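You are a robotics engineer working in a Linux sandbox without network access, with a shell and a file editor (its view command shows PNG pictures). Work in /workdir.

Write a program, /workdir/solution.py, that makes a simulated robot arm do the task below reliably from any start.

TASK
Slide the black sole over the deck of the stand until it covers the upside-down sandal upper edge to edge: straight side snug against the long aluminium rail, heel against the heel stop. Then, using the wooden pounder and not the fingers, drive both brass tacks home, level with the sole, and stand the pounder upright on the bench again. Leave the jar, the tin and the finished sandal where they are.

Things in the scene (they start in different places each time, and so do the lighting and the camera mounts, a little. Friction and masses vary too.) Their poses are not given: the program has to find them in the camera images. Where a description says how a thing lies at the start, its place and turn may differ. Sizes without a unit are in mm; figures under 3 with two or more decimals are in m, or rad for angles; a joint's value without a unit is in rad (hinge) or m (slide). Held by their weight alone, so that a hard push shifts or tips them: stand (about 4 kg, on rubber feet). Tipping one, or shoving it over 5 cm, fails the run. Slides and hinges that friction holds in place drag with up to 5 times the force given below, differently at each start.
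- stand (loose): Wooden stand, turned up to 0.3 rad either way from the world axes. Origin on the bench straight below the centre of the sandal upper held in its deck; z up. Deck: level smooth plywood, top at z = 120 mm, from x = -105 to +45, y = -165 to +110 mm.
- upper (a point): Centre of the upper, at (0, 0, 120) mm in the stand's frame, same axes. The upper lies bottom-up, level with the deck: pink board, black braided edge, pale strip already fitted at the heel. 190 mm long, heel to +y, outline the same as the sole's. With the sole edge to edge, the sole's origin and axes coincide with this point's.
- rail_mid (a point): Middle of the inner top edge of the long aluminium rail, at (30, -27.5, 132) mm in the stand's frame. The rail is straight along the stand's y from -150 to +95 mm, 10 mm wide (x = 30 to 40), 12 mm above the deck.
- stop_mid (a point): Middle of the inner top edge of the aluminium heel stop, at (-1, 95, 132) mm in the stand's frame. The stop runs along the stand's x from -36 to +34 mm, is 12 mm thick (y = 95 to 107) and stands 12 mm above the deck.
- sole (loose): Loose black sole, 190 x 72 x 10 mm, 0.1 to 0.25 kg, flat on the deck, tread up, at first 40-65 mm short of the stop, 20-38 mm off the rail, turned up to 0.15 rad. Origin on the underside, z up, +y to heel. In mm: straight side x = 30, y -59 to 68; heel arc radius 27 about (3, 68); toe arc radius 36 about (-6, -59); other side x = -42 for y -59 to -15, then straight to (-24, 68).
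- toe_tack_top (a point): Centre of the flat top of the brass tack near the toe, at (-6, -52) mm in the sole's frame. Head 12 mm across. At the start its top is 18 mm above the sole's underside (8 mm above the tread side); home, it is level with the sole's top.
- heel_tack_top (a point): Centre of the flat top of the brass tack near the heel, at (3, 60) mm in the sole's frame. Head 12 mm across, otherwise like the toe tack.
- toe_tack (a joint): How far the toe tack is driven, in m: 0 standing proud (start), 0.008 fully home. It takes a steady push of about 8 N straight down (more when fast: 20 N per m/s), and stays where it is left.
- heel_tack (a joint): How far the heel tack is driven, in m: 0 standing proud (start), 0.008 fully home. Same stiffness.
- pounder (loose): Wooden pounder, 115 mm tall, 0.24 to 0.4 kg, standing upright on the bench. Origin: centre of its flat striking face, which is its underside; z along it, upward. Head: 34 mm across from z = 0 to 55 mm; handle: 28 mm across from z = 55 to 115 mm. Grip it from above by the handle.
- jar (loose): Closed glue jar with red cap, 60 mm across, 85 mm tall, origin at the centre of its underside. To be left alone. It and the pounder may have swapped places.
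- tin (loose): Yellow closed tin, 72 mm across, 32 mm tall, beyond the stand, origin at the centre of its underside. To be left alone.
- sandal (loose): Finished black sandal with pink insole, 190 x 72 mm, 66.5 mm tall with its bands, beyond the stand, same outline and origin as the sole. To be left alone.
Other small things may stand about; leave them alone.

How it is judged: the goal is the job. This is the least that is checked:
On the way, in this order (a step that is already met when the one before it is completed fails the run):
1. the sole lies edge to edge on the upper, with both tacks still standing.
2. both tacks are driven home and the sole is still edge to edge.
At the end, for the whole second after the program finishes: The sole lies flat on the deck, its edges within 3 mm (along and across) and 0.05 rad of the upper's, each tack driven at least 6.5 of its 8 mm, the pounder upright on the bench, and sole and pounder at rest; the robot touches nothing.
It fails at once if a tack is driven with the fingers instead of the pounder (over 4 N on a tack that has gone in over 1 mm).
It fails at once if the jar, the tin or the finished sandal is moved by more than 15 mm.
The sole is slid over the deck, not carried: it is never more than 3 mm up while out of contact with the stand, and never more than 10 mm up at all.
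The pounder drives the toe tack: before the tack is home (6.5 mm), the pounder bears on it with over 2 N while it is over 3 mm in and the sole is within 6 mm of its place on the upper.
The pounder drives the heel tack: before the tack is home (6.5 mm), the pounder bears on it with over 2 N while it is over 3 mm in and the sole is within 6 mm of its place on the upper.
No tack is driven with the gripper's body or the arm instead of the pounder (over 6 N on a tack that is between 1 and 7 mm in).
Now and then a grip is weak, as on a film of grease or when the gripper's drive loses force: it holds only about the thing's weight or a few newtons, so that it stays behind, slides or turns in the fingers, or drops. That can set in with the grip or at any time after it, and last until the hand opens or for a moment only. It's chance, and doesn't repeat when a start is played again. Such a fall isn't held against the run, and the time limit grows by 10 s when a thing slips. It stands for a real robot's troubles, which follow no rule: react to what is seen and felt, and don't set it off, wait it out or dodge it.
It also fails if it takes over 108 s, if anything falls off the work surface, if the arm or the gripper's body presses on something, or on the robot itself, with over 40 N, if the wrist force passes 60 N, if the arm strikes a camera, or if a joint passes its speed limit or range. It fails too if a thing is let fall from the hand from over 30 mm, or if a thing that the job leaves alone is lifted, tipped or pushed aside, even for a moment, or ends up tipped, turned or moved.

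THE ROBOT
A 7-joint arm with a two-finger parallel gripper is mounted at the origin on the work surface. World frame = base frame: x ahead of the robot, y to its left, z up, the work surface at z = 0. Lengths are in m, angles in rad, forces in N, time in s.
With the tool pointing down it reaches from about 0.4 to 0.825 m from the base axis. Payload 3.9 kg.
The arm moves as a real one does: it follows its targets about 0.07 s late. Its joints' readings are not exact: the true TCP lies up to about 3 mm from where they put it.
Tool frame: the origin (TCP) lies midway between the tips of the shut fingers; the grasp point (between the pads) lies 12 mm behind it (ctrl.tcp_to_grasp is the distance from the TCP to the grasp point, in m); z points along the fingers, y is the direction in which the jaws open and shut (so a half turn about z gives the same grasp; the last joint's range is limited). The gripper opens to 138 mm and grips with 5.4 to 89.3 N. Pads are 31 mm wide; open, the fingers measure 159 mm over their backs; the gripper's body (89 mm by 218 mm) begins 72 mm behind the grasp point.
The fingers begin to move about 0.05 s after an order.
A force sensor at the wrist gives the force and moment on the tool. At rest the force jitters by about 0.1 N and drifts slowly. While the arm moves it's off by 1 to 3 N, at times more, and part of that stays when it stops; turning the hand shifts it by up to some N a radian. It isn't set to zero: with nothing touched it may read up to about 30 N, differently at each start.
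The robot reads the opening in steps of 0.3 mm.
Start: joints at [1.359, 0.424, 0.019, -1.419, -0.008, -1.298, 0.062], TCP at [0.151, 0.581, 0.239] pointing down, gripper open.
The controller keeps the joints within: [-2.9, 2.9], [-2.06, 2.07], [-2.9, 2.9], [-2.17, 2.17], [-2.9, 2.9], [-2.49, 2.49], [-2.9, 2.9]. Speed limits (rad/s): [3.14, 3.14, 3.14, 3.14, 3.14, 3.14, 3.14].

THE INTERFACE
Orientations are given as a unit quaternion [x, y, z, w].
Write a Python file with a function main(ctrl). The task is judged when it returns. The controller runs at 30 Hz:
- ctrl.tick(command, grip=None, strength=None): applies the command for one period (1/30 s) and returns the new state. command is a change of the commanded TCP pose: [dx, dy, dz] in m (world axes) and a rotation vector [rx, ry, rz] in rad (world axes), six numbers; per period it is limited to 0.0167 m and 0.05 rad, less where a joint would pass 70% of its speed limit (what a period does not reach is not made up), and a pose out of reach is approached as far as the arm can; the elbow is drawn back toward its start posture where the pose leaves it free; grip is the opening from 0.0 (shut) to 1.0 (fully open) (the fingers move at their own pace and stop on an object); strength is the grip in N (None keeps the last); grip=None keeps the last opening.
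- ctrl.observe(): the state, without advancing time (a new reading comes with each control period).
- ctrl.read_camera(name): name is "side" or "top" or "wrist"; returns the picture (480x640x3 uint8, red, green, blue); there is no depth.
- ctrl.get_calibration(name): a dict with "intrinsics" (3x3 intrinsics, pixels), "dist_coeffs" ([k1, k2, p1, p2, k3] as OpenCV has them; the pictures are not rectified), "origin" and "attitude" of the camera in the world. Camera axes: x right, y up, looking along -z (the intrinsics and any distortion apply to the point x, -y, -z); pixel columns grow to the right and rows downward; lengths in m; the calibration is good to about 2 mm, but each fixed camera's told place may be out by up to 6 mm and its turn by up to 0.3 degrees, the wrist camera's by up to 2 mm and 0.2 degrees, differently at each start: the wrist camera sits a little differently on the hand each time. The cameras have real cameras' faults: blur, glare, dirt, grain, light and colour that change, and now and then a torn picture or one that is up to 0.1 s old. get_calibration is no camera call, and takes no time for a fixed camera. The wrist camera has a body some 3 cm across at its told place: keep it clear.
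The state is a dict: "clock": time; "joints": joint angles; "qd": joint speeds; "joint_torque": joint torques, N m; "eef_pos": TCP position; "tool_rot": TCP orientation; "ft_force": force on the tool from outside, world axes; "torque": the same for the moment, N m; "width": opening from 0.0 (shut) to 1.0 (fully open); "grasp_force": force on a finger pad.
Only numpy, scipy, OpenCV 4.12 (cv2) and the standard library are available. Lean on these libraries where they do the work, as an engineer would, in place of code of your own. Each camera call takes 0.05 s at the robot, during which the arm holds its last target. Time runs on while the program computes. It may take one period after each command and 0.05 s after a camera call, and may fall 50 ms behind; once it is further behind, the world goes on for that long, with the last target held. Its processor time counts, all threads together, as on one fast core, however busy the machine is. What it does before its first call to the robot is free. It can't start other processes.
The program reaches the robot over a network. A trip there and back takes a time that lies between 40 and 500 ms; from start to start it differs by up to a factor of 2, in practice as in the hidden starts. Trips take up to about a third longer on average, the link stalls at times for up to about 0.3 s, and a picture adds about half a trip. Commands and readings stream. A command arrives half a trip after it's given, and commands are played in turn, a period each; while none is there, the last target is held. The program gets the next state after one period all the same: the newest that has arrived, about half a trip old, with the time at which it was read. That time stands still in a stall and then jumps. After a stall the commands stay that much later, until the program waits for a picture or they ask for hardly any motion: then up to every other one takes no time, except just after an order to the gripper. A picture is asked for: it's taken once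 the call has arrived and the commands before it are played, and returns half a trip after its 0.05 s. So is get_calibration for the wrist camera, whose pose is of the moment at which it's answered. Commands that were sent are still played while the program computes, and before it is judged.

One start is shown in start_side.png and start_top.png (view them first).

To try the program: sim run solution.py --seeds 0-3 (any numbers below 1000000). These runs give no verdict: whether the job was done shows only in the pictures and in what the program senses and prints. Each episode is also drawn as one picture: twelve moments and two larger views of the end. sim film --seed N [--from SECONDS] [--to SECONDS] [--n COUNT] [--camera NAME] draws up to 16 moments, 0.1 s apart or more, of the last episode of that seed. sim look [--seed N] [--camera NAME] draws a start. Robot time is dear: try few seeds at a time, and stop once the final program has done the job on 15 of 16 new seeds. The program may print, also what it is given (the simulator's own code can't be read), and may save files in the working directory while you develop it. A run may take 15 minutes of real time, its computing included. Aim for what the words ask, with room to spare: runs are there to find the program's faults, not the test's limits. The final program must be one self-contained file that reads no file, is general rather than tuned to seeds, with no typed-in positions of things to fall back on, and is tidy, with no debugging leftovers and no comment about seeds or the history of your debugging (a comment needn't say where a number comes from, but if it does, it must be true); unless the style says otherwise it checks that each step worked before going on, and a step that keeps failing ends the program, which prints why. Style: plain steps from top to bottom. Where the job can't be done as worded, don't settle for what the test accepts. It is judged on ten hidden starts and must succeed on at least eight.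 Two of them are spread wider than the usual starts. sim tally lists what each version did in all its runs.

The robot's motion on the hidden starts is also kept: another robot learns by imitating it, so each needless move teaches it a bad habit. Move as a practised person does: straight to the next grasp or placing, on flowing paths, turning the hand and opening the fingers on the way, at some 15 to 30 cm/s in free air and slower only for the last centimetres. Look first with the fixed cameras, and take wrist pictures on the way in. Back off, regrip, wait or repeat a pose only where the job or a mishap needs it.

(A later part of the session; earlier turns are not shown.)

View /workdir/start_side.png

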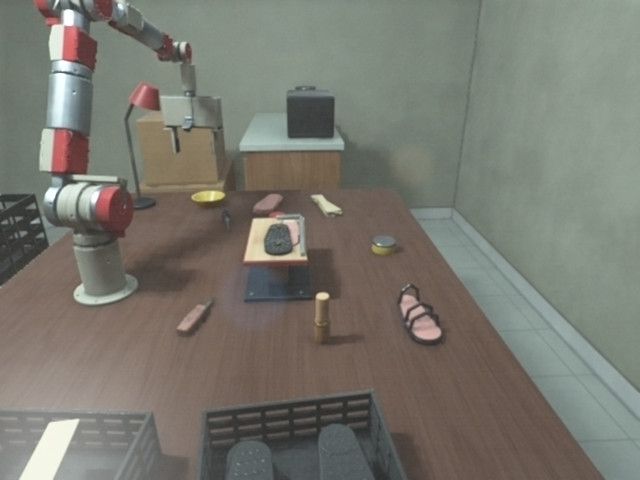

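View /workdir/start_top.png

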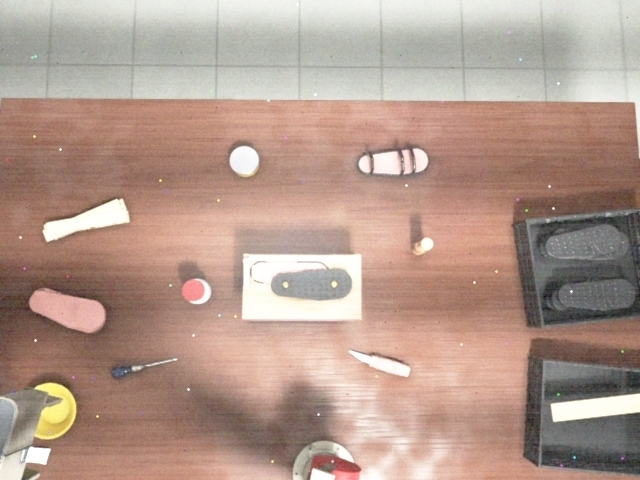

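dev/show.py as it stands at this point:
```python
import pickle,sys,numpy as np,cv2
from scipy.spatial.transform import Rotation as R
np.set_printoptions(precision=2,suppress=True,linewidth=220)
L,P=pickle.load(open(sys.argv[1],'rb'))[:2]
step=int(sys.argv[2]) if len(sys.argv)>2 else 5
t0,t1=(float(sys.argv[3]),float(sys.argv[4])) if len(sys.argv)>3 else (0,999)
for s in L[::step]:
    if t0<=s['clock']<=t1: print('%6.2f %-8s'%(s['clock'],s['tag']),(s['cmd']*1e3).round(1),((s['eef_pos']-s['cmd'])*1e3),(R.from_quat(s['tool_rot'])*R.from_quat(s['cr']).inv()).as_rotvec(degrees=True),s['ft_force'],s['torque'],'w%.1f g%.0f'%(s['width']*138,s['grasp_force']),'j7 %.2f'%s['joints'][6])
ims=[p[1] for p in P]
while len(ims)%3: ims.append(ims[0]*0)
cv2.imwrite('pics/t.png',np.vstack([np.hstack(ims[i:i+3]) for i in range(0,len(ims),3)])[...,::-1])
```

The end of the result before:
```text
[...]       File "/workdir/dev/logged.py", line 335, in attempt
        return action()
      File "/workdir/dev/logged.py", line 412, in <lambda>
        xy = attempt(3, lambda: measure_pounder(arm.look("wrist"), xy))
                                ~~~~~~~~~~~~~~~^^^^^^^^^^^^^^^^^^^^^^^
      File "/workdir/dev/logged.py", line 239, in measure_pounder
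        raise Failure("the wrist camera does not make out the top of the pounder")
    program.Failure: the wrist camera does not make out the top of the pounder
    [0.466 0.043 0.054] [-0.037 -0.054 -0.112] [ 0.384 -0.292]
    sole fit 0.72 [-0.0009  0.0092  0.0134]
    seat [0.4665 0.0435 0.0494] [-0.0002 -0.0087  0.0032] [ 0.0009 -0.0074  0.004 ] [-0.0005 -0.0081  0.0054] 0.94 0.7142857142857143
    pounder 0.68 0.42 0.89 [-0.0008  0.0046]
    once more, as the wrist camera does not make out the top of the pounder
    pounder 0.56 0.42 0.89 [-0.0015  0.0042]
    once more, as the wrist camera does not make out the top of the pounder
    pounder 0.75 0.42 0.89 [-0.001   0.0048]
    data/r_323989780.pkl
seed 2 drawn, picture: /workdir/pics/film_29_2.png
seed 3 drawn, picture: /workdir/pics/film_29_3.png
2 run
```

```bash
cd /workdir; python3 dev/show.py data/r_321671134.pkl 3 4 12;  python3 dev/show.py data/r_323989780.pkl 3 4 9.5
```

View /workdir/pics/t.png

View /workdir/pics/film_29_2.png

```text
  4.40 slide_sole [476.3  96.3 223.4] [0.1  0.92 0.45] [ 0.88 -0.3   0.04] [ 0.08 -1.03 -7.91] [ 0.03  0.11 -0.03] w59.9 g0 j7 -1.44
  4.49 slide_sole [475.3  96.7 218.1] [1.09 0.45 5.79] [ 0.88 -0.3  -0.07] [ 0.26 -0.99 -7.49] [ 0.01  0.11 -0.02] w59.9 g0 j7 -1.44
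  4.60 slide_sole [472.8  97.9 203.8] [ 2.91 -2.94 20.52] [ 0.22  0.04 -0.51] [ 0.14 -1.99 -6.16] [-0.05  0.12 -0.01] w56.8 g0 j7 -1.43
  4.71 slide_sole [469.4  99.4 184.6] [ 6.46 -4.23 39.13] [-0.08  0.13 -0.81] [-0.11 -2.41 -6.95] [-0.03  0.11 -0.02] w35.6 g0 j7 -1.42
  4.73 slide_sole [466.2 100.8 165.7] [10.21 -4.98 57.81] [-0.06  0.06 -1.06] [-1.25 -1.97 -5.63] [-0.01  0.3  -0.02] w33.1 g0 j7 -1.42
  4.88 slide_sole [464.  101.8 151.2] [13.36 -1.7  54.73] [ 0.06 -0.61 -0.78] [ 0.82 -1.99 -6.74] [ 0.04  0.12 -0.03] w30.1 g0 j7 -1.42
  4.98 slide_sole [463.4 102.  142.7] [ 7.57 -1.61 50.43] [-0.17  0.15 -0.56] [ -2.91  -1.59 -11.15] [ 0.04  0.39 -0.02] w30.1 g0 j7 -1.42
  5.07 slide_sole [463.3 102.1 137.3] [10.78 -0.72 54.2 ] [-0.04 -0.59 -0.42] [-0.04 -1.66 -3.26] [ 0.02  0.09 -0.03] w30.1 g0 j7 -1.42
  5.20 slide_sole [463.3 102.1 134.5] [ 4.29  0.65 32.43] [-0.13 -0.16 -0.03] [-0.7  -1.33 -9.59] [ 0.04  0.21 -0.02] w30.1 g0 j7 -1.43
  5.31 slide_sole [463.3 102.1 134. ] [ 1.85  2.07 17.63] [-0.14 -0.12  0.23] [-0.24 -0.45 -9.88] [ 0.05  0.1  -0.03] w30.1 g0 j7 -1.43
  5.41 slide_sole [463.3 102.1 134. ] [1.03 2.73 9.24] [-0.1  -0.12  0.31] [-0.81 -0.19 -8.27] [ 0.05  0.12 -0.02] w30.1 g0 j7 -1.43
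  5.50 slide_sole [463.3 102.1 134. ] [0.72 2.65 4.2 ] [-0.07 -0.11  0.28] [-0.86 -1.37 -8.34] [ 0.04  0.1  -0.02] w30.1 g0 j7 -1.43
  5.59 slide_sole [463.3 102.1 133.1] [0.31 2.44 2.24] [-0.05 -0.07  0.26] [-0.53 -0.79 -8.11] [ 0.03  0.11 -0.02] w30.1 g0 j7 -1.43
  5.70 slide_sole [463.3 102.1 131.6] [0.13 2.55 2.88] [ 0.01 -0.05  0.26] [ 0.09 -1.32 -7.45] [ 0.04  0.1  -0.02] w30.1 g0 j7 -1.43
  5.80 slide_sole [463.3 102.1 130.8] [-0.21  2.77  3.13] [0.06 0.01 0.17] [-0.   -1.42 -7.59] [ 0.04  0.11 -0.03] w30.1 g0 j7 -1.43
  5.86 slide_sole [463.3 102.1 130.6] [-0.32  2.9   3.13] [0.08 0.04 0.13] [-0.3  -1.53 -7.62] [ 0.06  0.11 -0.03] w30.1 g0 j7 -1.43
  5.97 slide_sole [463.3 102.1 130.2] [-0.22  2.54  3.  ] [0.03 0.03 0.15] [-0.27 -1.25 -7.57] [ 0.04  0.09 -0.02] w30.1 g0 j7 -1.43
  6.10 slide_sole [463.3 102.1 129. ] [-0.21  2.37  2.97] [ 0.03 -0.04  0.16] [-0.07 -1.03 -7.83] [ 0.04  0.1  -0.03] w30.1 g0 j7 -1.42
  6.21 slide_sole [463.3 102.1 128.2] [-0.16  2.3   3.13] [ 0.02 -0.06  0.17] [-0.02 -1.18 -7.76] [ 0.04  0.11 -0.02] w30.1 g0 j7 -1.42
  6.31 slide_sole [463.3 102.1 127.8] [-0.15  2.25  3.15] [ 0.01 -0.06  0.17] [-0.1  -1.02 -7.87] [ 0.04  0.11 -0.03] w30.1 g0 j7 -1.42
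  6.39 slide_sole [463.3 102.1 127.5] [-0.12  2.25  3.12] [ 0.01 -0.06  0.18] [ 0.01 -1.28 -7.95] [ 0.04  0.11 -0.02] w30.1 g0 j7 -1.42
  6.49 slide_sole [463.3 102.1 126.8] [-0.01  2.22  3.11] [-0.   -0.07  0.19] [-0.94 -1.24 -4.02] [ 0.04  0.34 -0.02] w30.1 g1 j7 -1.42
  6.58 slide_sole [463.3 102.1 126.6] [0.02 2.26 3.23] [-0.01 -0.08  0.2 ] [-2.12 -1.63  1.35] [ 0.06  0.49 -0.03] w30.1 g5 j7 -1.42
  6.70 slide_sole [463.5 102.  126.7] [-0.12  2.27  3.09] [-0.03 -0.07  0.51] [-3.03 -1.77  5.24] [ 0.04  0.66 -0.04] w30.1 g7 j7 -1.42
  6.80 slide_sole [464.3 101.9 127. ] [-0.93  2.38  2.75] [-0.05 -0.06  2.7 ] [-3.74 -1.82  8.03] [ 0.01  0.82 -0.03] w30.1 g8 j7 -1.42
  6.91 slide_sole [466.1 101.7 127.3] [-2.71  2.64  2.46] [-0.07 -0.05  7.39] [-4.84 -2.01 12.34] [-0.02  1.02 -0.03] w30.1 g10 j7 -1.42
  6.99 slide_sole [468.2 101.3 127.3] [-4.83  3.02  2.4 ] [-0.08 -0.03 13.07] [-5.5  -2.25 14.15] [-0.02  1.12 -0.03] w30.1 g11 j7 -1.42
  7.05 slide_sole [470.2 100.9 127.3] [-6.81  3.46  2.39] [-0.09 -0.02 18.8 ] [-5.73 -2.5  14.54] [-0.04  1.17 -0.02] w30.1 g11 j7 -1.42
  7.20 slide_sole [471.2 100.5 127.3] [-6.64  3.86  2.39] [-0.32 -0.14 22.49] [-1.36 -1.4  15.16] [0.2  0.54 0.34] w30.1 g11 j7 -1.37
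  7.28 slide_sole [470.1 100.6 127.3] [-4.44  4.03  2.41] [-0.58 -0.16 24.93] [-1.84 -2.12 17.07] [-0.06  0.6   0.36] w30.1 g12 j7 -1.32
  7.38 slide_sole [466.9 101.1 127.3] [0.38 3.11 2.4 ] [-0.53 -0.14 25.08] [-3.67 -1.6  18.  ] [0.1  1.08 0.35] w30.1 g13 j7 -1.23
  7.50 slide_sole [462.8 101.7 127.3] [6.38 1.98 2.39] [-0.51 -0.1  24.12] [-3.27 -1.68 18.83] [0.18 1.21 0.37] w30.1 g13 j7 -1.12
  7.59 slide_sole [458.6 102.2 127.3] [11.14  0.89  2.35] [-0.52 -0.04 24.59] [-3.71 -2.37 20.5 ] [0.13 1.32 0.36] w30.1 g14 j7 -1.04
  7.71 slide_sole [454.7 102.6 127.3] [14.69 -0.75  2.44] [-0.57 -0.12 23.32] [-1.65 -3.17 13.76] [-0.03  0.76  0.17] w30.1 g11 j7 -0.93
  7.80 slide_sole [450.9 102.9 127.3] [17.5  -2.58  2.5 ] [-0.42 -0.15 23.23] [-1.66 -2.45  7.47] [0.03 0.54 0.11] w30.1 g7 j7 -0.84
  7.91 slide_sole [447.4 103.1 127.3] [19.46 -3.97  2.58] [-0.7  -0.3  22.82] [-0.01 -4.66 12.43] [-0.24  0.17  0.15] w30.1 g10 j7 -0.73
  8.00 slide_sole [444.2 103.1 127.3] [20.93 -4.98  2.59] [-0.8  -0.5  23.11] [ 1.17 -3.57 15.22] [-0.09  0.1   0.16] w30.1 g11 j7 -0.64
  8.11 slide_sole [441.4 103.  127.3] [21.62 -6.03  2.73] [-0.89 -0.82 22.41] [ 3.28 -3.53 14.19] [-0.12 -0.16  0.12] w30.1 g10 j7 -0.53
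  8.20 slide_sole [439.  102.9 127.3] [21.74 -6.76  2.77] [-0.97 -0.95 22.72] [ 4.06 -4.05 11.26] [-0.15 -0.56  0.09] w30.1 g9 j7 -0.44
  8.27 slide_sole [436.9 102.6 127.3] [21.87 -7.08  2.79] [-1.02 -0.98 24.52] [ 4.04 -3.78  9.61] [-0.2  -0.74  0.05] w30.1 g9 j7 -0.38
  8.40 slide_sole [435.3 102.2 127.3] [19.54 -7.42  2.78] [-1.09 -1.01 22.59] [ 5.54 -4.97  9.54] [-0.43 -0.86  0.04] w29.8 g9 j7 -0.25
  8.47 slide_sole [434.1 101.7 127.3] [18.48 -7.17  2.77] [-1.11 -0.98 24.  ] [ 5.76 -6.24 10.22] [-0.43 -0.85  0.03] w29.8 g9 j7 -0.18
  8.60 slide_sole [433.4 101.2 127.3] [15.57 -6.7   2.68] [-1.06 -0.92 22.54] [ 4.13 -4.99  9.44] [-0.3  -0.67  0.03] w30.1 g9 j7 -0.06
  8.71 slide_sole [433.2 100.6 127.3] [12.87 -5.95  2.6 ] [-0.99 -0.85 22.06] [ 2.8  -4.38  8.48] [-0.15 -0.49  0.03] w30.1 g9 j7 0.04
  8.80 slide_sole [433.4 100.  127.3] [10.27 -5.03  2.55] [-0.91 -0.78 22.54] [ 1.59 -4.03  7.97] [-0.1  -0.33  0.04] w30.1 g8 j7 0.13
  8.88 slide_sole [434.1  99.3 127.3] [ 7.68 -3.96  2.54] [-0.85 -0.73 23.61] [ 0.16 -4.42  5.09] [-0.27 -0.16  0.03] w30.1 g7 j7 0.21
  8.96 slide_sole [435.3  98.6 127.3] [ 4.91 -2.74  2.55] [-0.79 -0.66 25.16] [-0.76 -5.03  1.89] [-0.42 -0.1   0.03] w30.1 g5 j7 0.28
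  9.08 slide_sole [436.9  97.8 127.3] [ 0.67 -0.82  2.44] [-0.64 -0.4  23.98] [-0.08 -4.54  6.78] [-0.21 -0.1   0.06] w30.1 g8 j7 0.39
  9.21 slide_sole [438.9  97.1 127.3] [-3.47  1.37  2.22] [-0.39 -0.22 22.76] [-1.81 -1.97 16.51] [0.48 0.39 0.18] w30.1 g13 j7 0.51
  9.25 slide_sole [441.4  96.4 127.3] [-6.74  2.47  2.15] [-0.31 -0.14 26.18] [-3.81 -1.28 20.53] [0.55 0.49 0.26] w30.1 g14 j7 0.54
  9.41 slide_sole [444.3  95.7 127.3] [-11.18   5.27   2.17] [-0.27  0.18 23.44] [-9.19 -1.19 27.51] [0.6  1.43 0.39] w30.1 g18 j7 0.68
  9.50 slide_sole [447.5  95.  127.3] [-13.48   7.28   2.1 ] [ 0.04  0.16 23.86] [-8.79 -0.83 24.96] [0.82 1.19 0.48] w30.1 g17 j7 0.77
  9.59 slide_sole [451.   94.4 127.3] [-13.06   8.91   2.08] [ 0.07 -0.14 24.38] [-4.07  0.54 19.86] [0.9  0.4  0.41] w30.1 g14 j7 0.85
  9.62 slide_sole [454.9  93.8 127.3] [-16.     9.55   2.07] [ 0.07 -0.19 28.69] [-4.2   1.21 19.8 ] [0.93 0.38 0.42] w30.1 g14 j7 0.87
  9.81 slide_sole [459.3  93.3 127.3] [-14.16   9.29   2.04] [ 0.07 -0.31 23.46] [-2.13  1.4  17.66] [0.87 0.05 0.4 ] w30.1 g13 j7 1.04
  9.91 slide_sole [464.4  92.7 127.3] [-17.74   9.73   2.03] [ 0.17 -0.09 23.55] [-6.98  2.36 23.81] [1.28 0.84 0.5 ] w30.1 g16 j7 1.13
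 10.00 slide_sole [470.1  92.1 127.3] [-22.21  10.86   2.06] [ 0.33  0.17 24.05] [-12.19   5.11  29.67] [1.64 1.61 0.49] w29.8 g18 j7 1.22
 10.10 slide_sole [475.9  91.6 127.3] [-26.38  12.16   2.11] [ 0.48  0.44 24.16] [-15.47   5.96  33.04] [1.87 2.44 0.52] w29.8 g21 j7 1.31
 10.14 slide_sole [481.3  91.5 127.3] [-30.77  12.49   2.13] [ 0.52  0.52 26.8 ] [-16.81   6.27  33.68] [1.76 2.55 0.52] w29.8 g21 j7 1.34
 10.28 slide_sole [485.2  92.3 127.3] [-29.35  11.72   2.16] [ 0.52  0.65 21.86] [-17.7    5.68  35.21] [1.71 2.9  0.48] w29.8 g22 j7 1.46
 10.40 slide_sole [487.9  94.  127.3] [-26.62  10.36   2.2 ] [ 0.59  0.89 15.03] [-22.4    8.77  39.75] [2.11 3.7  0.26] w29.8 g24 j7 1.58
 10.50 slide_sole [490.3  95.9 127.3] [-24.42   8.76   2.22] [0.58 1.06 9.61] [-22.01   7.98  40.88] [2.06 4.08 0.46] w29.8 g24 j7 1.67
 10.58 slide_sole [492.4  97.9 127.3] [-22.95   6.92   2.25] [0.56 1.19 5.55] [-23.32   8.25  41.95] [2.01 4.3  0.45] w29.8 g25 j7 1.73
 10.68 slide_sole [494.2 100.2 127.3] [-21.69   4.42   2.3 ] [0.56 1.27 2.62] [-25.38  11.72  39.51] [2.41 4.43 0.45] w29.8 g24 j7 1.78
  4.33 slide_sole [431.1 -24.5 223.3] [0.39 1.5  0.48] [ 0.84 -0.4   0.15] [ 2.12  0.1  -1.35] [-0.01 -0.01 -0.01] w59.9 g0 j7 -1.57
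  4.42 slide_sole [430.7 -23.9 218. ] [0.74 0.45 6.  ] [ 0.57 -0.3  -0.06] [ 2.    0.54 -1.09] [ 0.   -0.02 -0.02] w59.6 g0 j7 -1.56
  4.53 slide_sole [429.5 -22.1 203.6] [ 1.93 -2.18 20.31] [ 0.03 -0.04 -0.32] [ 1.54  0.6  -0.82] [ 0.03 -0.01 -0.01] w39.2 g0 j7 -1.55
  4.62 slide_sole [428.  -19.7 184.2] [ 4.87 -3.78 39.05] [-0.   -0.17 -0.47] [0.7  0.39 0.35] [ 0.02  0.11 -0.02] w31.6 g0 j7 -1.55
  4.72 slide_sole [426.5 -17.3 165.2] [10.49 -4.87 47.91] [-0.1  -0.89 -0.53] [2.57 1.29 0.81] [ 0.03 -0.   -0.02] w30.1 g0 j7 -1.55
  4.80 slide_sole [425.5 -15.8 150.8] [ 8.38 -5.09 47.06] [-0.22 -0.56 -0.45] [ 2.09  0.36 -2.47] [ 0.02 -0.01 -0.01] w30.1 g0 j7 -1.55
  4.91 slide_sole [425.2 -15.4 142.5] [ 5.36 -2.7  33.94] [-0.21 -0.26 -0.19] [ 1.64  1.93 -2.57] [ 0.04  0.   -0.01] w30.1 g0 j7 -1.56
  5.02 slide_sole [425.2 -15.4 137.2] [ 3.99 -0.54 21.05] [-0.21 -0.21  0.05] [ 2.73  0.63 -2.58] [ 0.05 -0.01 -0.02] w30.1 g0 j7 -1.56
  5.12 slide_sole [425.2 -15.4 134.5] [ 3.39  0.44 12.39] [-0.18 -0.22  0.15] [ 2.94  0.23 -1.63] [ 0.04 -0.03 -0.01] w30.1 g0 j7 -1.57
  5.22 slide_sole [425.2 -15.4 134. ] [2.45 0.68 6.64] [-0.13 -0.17  0.13] [ 1.93 -0.18 -1.6 ] [ 0.03 -0.01 -0.01] w30.1 g0 j7 -1.57
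  5.33 slide_sole [425.2 -15.4 133.9] [1.52 0.77 2.27] [-0.08 -0.1   0.1 ] [ 2.54  0.22 -1.47] [ 0.03 -0.01 -0.01] w30.1 g0 j7 -1.57
  5.42 slide_sole [425.2 -15.4 132.4] [1.14 0.79 2.55] [-0.06 -0.09  0.09] [ 2.16  0.33 -1.25] [ 0.03 -0.02 -0.01] w30.1 g0 j7 -1.57
  5.48 slide_sole [425.2 -15.4 131.5] [0.96 0.85 3.23] [-0.05 -0.08  0.09] [ 2.25  0.15 -0.98] [ 0.03 -0.02 -0.01] w30.1 g0 j7 -1.57
  5.62 slide_sole [425.2 -15.4 130.8] [0.81 0.88 2.88] [-0.03 -0.09  0.09] [ 2.55  0.39 -1.13] [ 0.02 -0.04 -0.01] w30.1 g0 j7 -1.57
  5.69 slide_sole [425.2 -15.4 129.6] [0.52 0.87 2.79] [-0.04 -0.05  0.09] [ 2.05  0.49 -1.27] [ 0.03 -0.02 -0.02] w30.1 g0 j7 -1.57
  5.83 slide_sole [425.2 -15.4 128.6] [0.55 0.89 2.89] [-0.03 -0.06  0.09] [ 2.7   0.22 -0.9 ] [ 0.03 -0.03 -0.01] w30.1 g0 j7 -1.57
  5.93 slide_sole [425.2 -15.4 127.4] [0.37 0.89 2.94] [-0.03 -0.04  0.09] [ 2.43  0.85 -1.1 ] [ 0.03 -0.02 -0.02] w30.1 g0 j7 -1.57
  6.03 slide_sole [425.2 -15.4 126.6] [0.45 0.89 3.24] [-0.01 -0.04  0.09] [0.47 0.76 6.6 ] [ 0.13  0.25 -0.01] w30.1 g4 j7 -1.57
  6.12 slide_sole [425.3 -15.3 126.6] [0.37 0.78 3.13] [-0.   -0.03  0.07] [-1.3   0.87 13.33] [ 0.21  0.58 -0.02] w30.1 g7 j7 -1.57
  6.23 slide_sole [426.4 -13.7 126.9] [-0.71 -0.8   2.81] [-0.   -0.03 -0.13] [-2.99  0.9  20.19] [ 0.22  0.95 -0.02] w30.1 g11 j7 -1.57
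  6.33 slide_sole [429.6  -9.2 127.2] [-3.88 -5.31  2.49] [ 0.01 -0.03 -0.72] [-3.37  0.72 21.4 ] [ 0.18  1.03 -0.03] w30.1 g11 j7 -1.57
  6.42 slide_sole [434.   -2.9 127.3] [ -8.33 -11.61   2.36] [ 0.01 -0.01 -1.54] [-3.82  0.35 22.51] [ 0.06  1.12 -0.03] w30.1 g12 j7 -1.57
  6.53 slide_sole [438.6   3.7 127.3] [-12.89 -18.18   2.31] [ 0.02  0.05 -2.4 ] [-6.61  1.63 31.95] [ 0.35  1.49 -0.01] w30.1 g16 j7 -1.57
  6.63 slide_sole [443.2  10.2 127.3] [-16.98 -24.73   2.35] [-0.46  0.37 -2.92] [-11.1   -1.28  35.01] [-0.34  2.08 -0.04] w29.8 g18 j7 -1.57
  6.72 slide_sole [447.6  16.8 127.3] [-16.43 -29.88   2.36] [-0.63  0.17 -3.64] [-6.74 -5.26 27.44] [-1.04  1.3  -0.05] w29.8 g14 j7 -1.56
  6.83 slide_sole [451.7  23.1 127.3] [-14.15 -30.64   2.4 ] [-0.72 -0.01 -3.61] [-4.   -6.58 24.46] [-1.29  1.   -0.07] w29.8 g13 j7 -1.56
  6.92 slide_sole [455.4  27.9 127.3] [-12.7  -29.42   2.41] [-0.75 -0.06 -3.29] [-2.63 -6.69 24.39] [-1.34  0.9  -0.07] w29.8 g13 j7 -1.56
  7.01 slide_sole [457.8  31.  127.3] [-11.21 -27.21   2.42] [-0.75 -0.08 -2.73] [-1.74 -6.93 23.68] [-1.35  0.85 -0.08] w29.8 g13 j7 -1.56
  7.12 slide_sole [459.5  33.4 127.3] [ -8.09 -22.96   2.41] [-0.75 -0.08 -1.91] [-2.11 -6.35 23.  ] [-1.3   0.86 -0.06] w29.8 g13 j7 -1.56
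  7.22 slide_sole [461.1  36.  127.3] [ -6.69 -21.62   2.4 ] [-0.75 -0.05 -1.59] [-2.34 -6.1  24.11] [-1.28  0.9  -0.06] w29.8 g13 j7 -1.55
  7.32 slide_sole [462.3  38.6 127.3] [ -6.   -21.99   2.39] [-0.77 -0.05 -1.52] [-3.38 -6.64 23.92] [-1.3   0.9  -0.04] w29.8 g13 j7 -1.55
  7.38 slide_sole [463.   41.5 127.3] [ -5.5  -23.29   2.42] [-0.77 -0.05 -1.52] [-3.12 -6.64 23.74] [-1.31  0.88 -0.03] w29.8 g13 j7 -1.54
  7.53 slide_sole [463.5  44.  127.3] [ -4.41 -23.5    2.43] [-0.85  0.01 -1.35] [-3.87 -8.41 24.15] [-1.65  1.   -0.01] w29.8 g13 j7 -1.54
  7.62 slide_sole [463.7  45.2 127.3] [ -4.18 -23.73   2.42] [-0.91  0.05 -1.01] [-3.94 -8.99 24.32] [-1.77  1.04  0.07] w29.8 g13 j7 -1.54
  7.73 slide_sole [463.8  45.4 127.3] [ -3.24 -20.74   2.41] [-0.91  0.03 -0.97] [-3.88 -9.35 24.86] [-1.84  1.01  0.06] w29.8 g13 j7 -1.53
  7.83 slide_sole [463.8  45.4 127.3] [ -3.1  -19.4    2.42] [-0.98  0.08 -1.04] [ -4.69 -10.83  24.96] [-2.16  1.09  0.  ] w29.8 g13 j7 -1.53
  7.93 slide_sole [463.8  45.4 127.3] [ -3.13 -18.68   2.41] [-1.01  0.11 -1.07] [ -5.24 -10.85  26.33] [-2.22  1.16 -0.02] w29.8 g14 j7 -1.52
  8.03 slide_sole [463.8  45.4 127.3] [ -3.15 -18.24   2.36] [-1.04  0.13 -1.06] [ -5.7  -11.21  27.52] [-2.32  1.21 -0.03] w29.8 g14 j7 -1.52
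  8.12 slide_sole [463.8  45.4 128.7] [ -3.13 -18.03   1.  ] [-1.06  0.15 -1.24] [ -6.04 -11.81  28.37] [-2.33  1.29 -0.04] w29.8 g15 j7 -1.52
  8.22 slide_sole [463.8  45.4 135.2] [ -3.13 -18.01  -5.46] [-1.08  0.17 -1.28] [ -6.73 -11.52  29.46] [-2.35  1.39 -0.04] w29.8 g15 j7 -1.51
  8.32 slide_sole [463.8  45.4 148.7] [ -3.13 -17.96 -19.04] [-1.08  0.2  -1.45] [ -7.14 -11.62  30.69] [-2.31  1.41 -0.03] w29.8 g16 j7 -1.51
  8.43 slide_sole [463.8  45.4 167.3] [ -3.25 -17.73 -37.5 ] [-1.09  0.3  -1.58] [ -3.21 -11.56  21.21] [-2.05  0.75 -0.09] w29.8 g11 j7 -1.51
  8.52 slide_sole [463.8  45.4 186.8] [ -4.13  -8.89 -55.94] [-0.33  0.52 -1.35] [ 3.67  1.06 -2.87] [ 0.18 -0.04 -0.01] w30.1 g0 j7 -1.51
  8.61 slide_sole [463.8  45.4 202.7] [ -4.64   4.44 -61.8 ] [ 0.05  0.68 -0.07] [ 2.05  4.51 -2.93] [ 0.39  0.   -0.01] w30.1 g0 j7 -1.50
  8.73 slide_sole [463.8  45.4 211.8] [ -2.62   1.56 -47.38] [ 0.06  0.48 -0.02] [ 2.03  0.43 -2.13] [-0.01 -0.01 -0.01] w30.1 g0 j7 -1.50
  8.82 slide_sole [463.8  45.4 214.8] [ -1.99  -0.99 -34.18] [-0.01  0.42 -0.28] [ 2.24 -1.02 -1.14] [-0.12 -0.04 -0.01] w30.1 g0 j7 -1.50
  8.93 slide_sole [463.8  45.4 215. ] [ -1.59   1.97 -17.74] [ 0.09  0.35 -0.01] [ 2.88 -0.06 -0.28] [ 0.03 -0.04 -0.02] w30.1 g0 j7 -1.49
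  9.01 fetch_pounde [463.8  45.4 215. ] [-1.73  3.78 -9.41] [0.06 0.35 0.26] [ 2.72  0.06 -0.89] [ 0.02 -0.02 -0.01] w30.1 g0 j7 -1.49
  9.12 fetch_pounde [463.3  43.5 214.8] [-0.58  6.5  -3.61] [0.06 0.21 0.4 ] [ 2.54  0.49 -1.12] [ 0.06 -0.04 -0.02] w30.1 g0 j7 -1.49
  9.22 fetch_pounde [461.2  34.7 214.1] [ 1.8  13.17 -1.31] [-0.01  0.16  0.22] [ 2.2   0.46 -1.4 ] [ 0.02 -0.02 -0.01] w30.1 g0 j7 -1.49
  9.30 fetch_pounde [456.9  16.3 212.4] [ 6.51 30.79  1.09] [-0.01  0.1   0.14] [ 1.95  0.28 -0.77] [ 0.02 -0.03 -0.01] w39.2 g0 j7 -1.49
  9.41 fetch_pounde [450.9  -8.9 210.2] [12.72 54.69  4.26] [ 0.05 -0.    0.11] [ 1.55  2.32 -1.51] [ 0.19 -0.   -0.02] w57.1 g0 j7 -1.49
```

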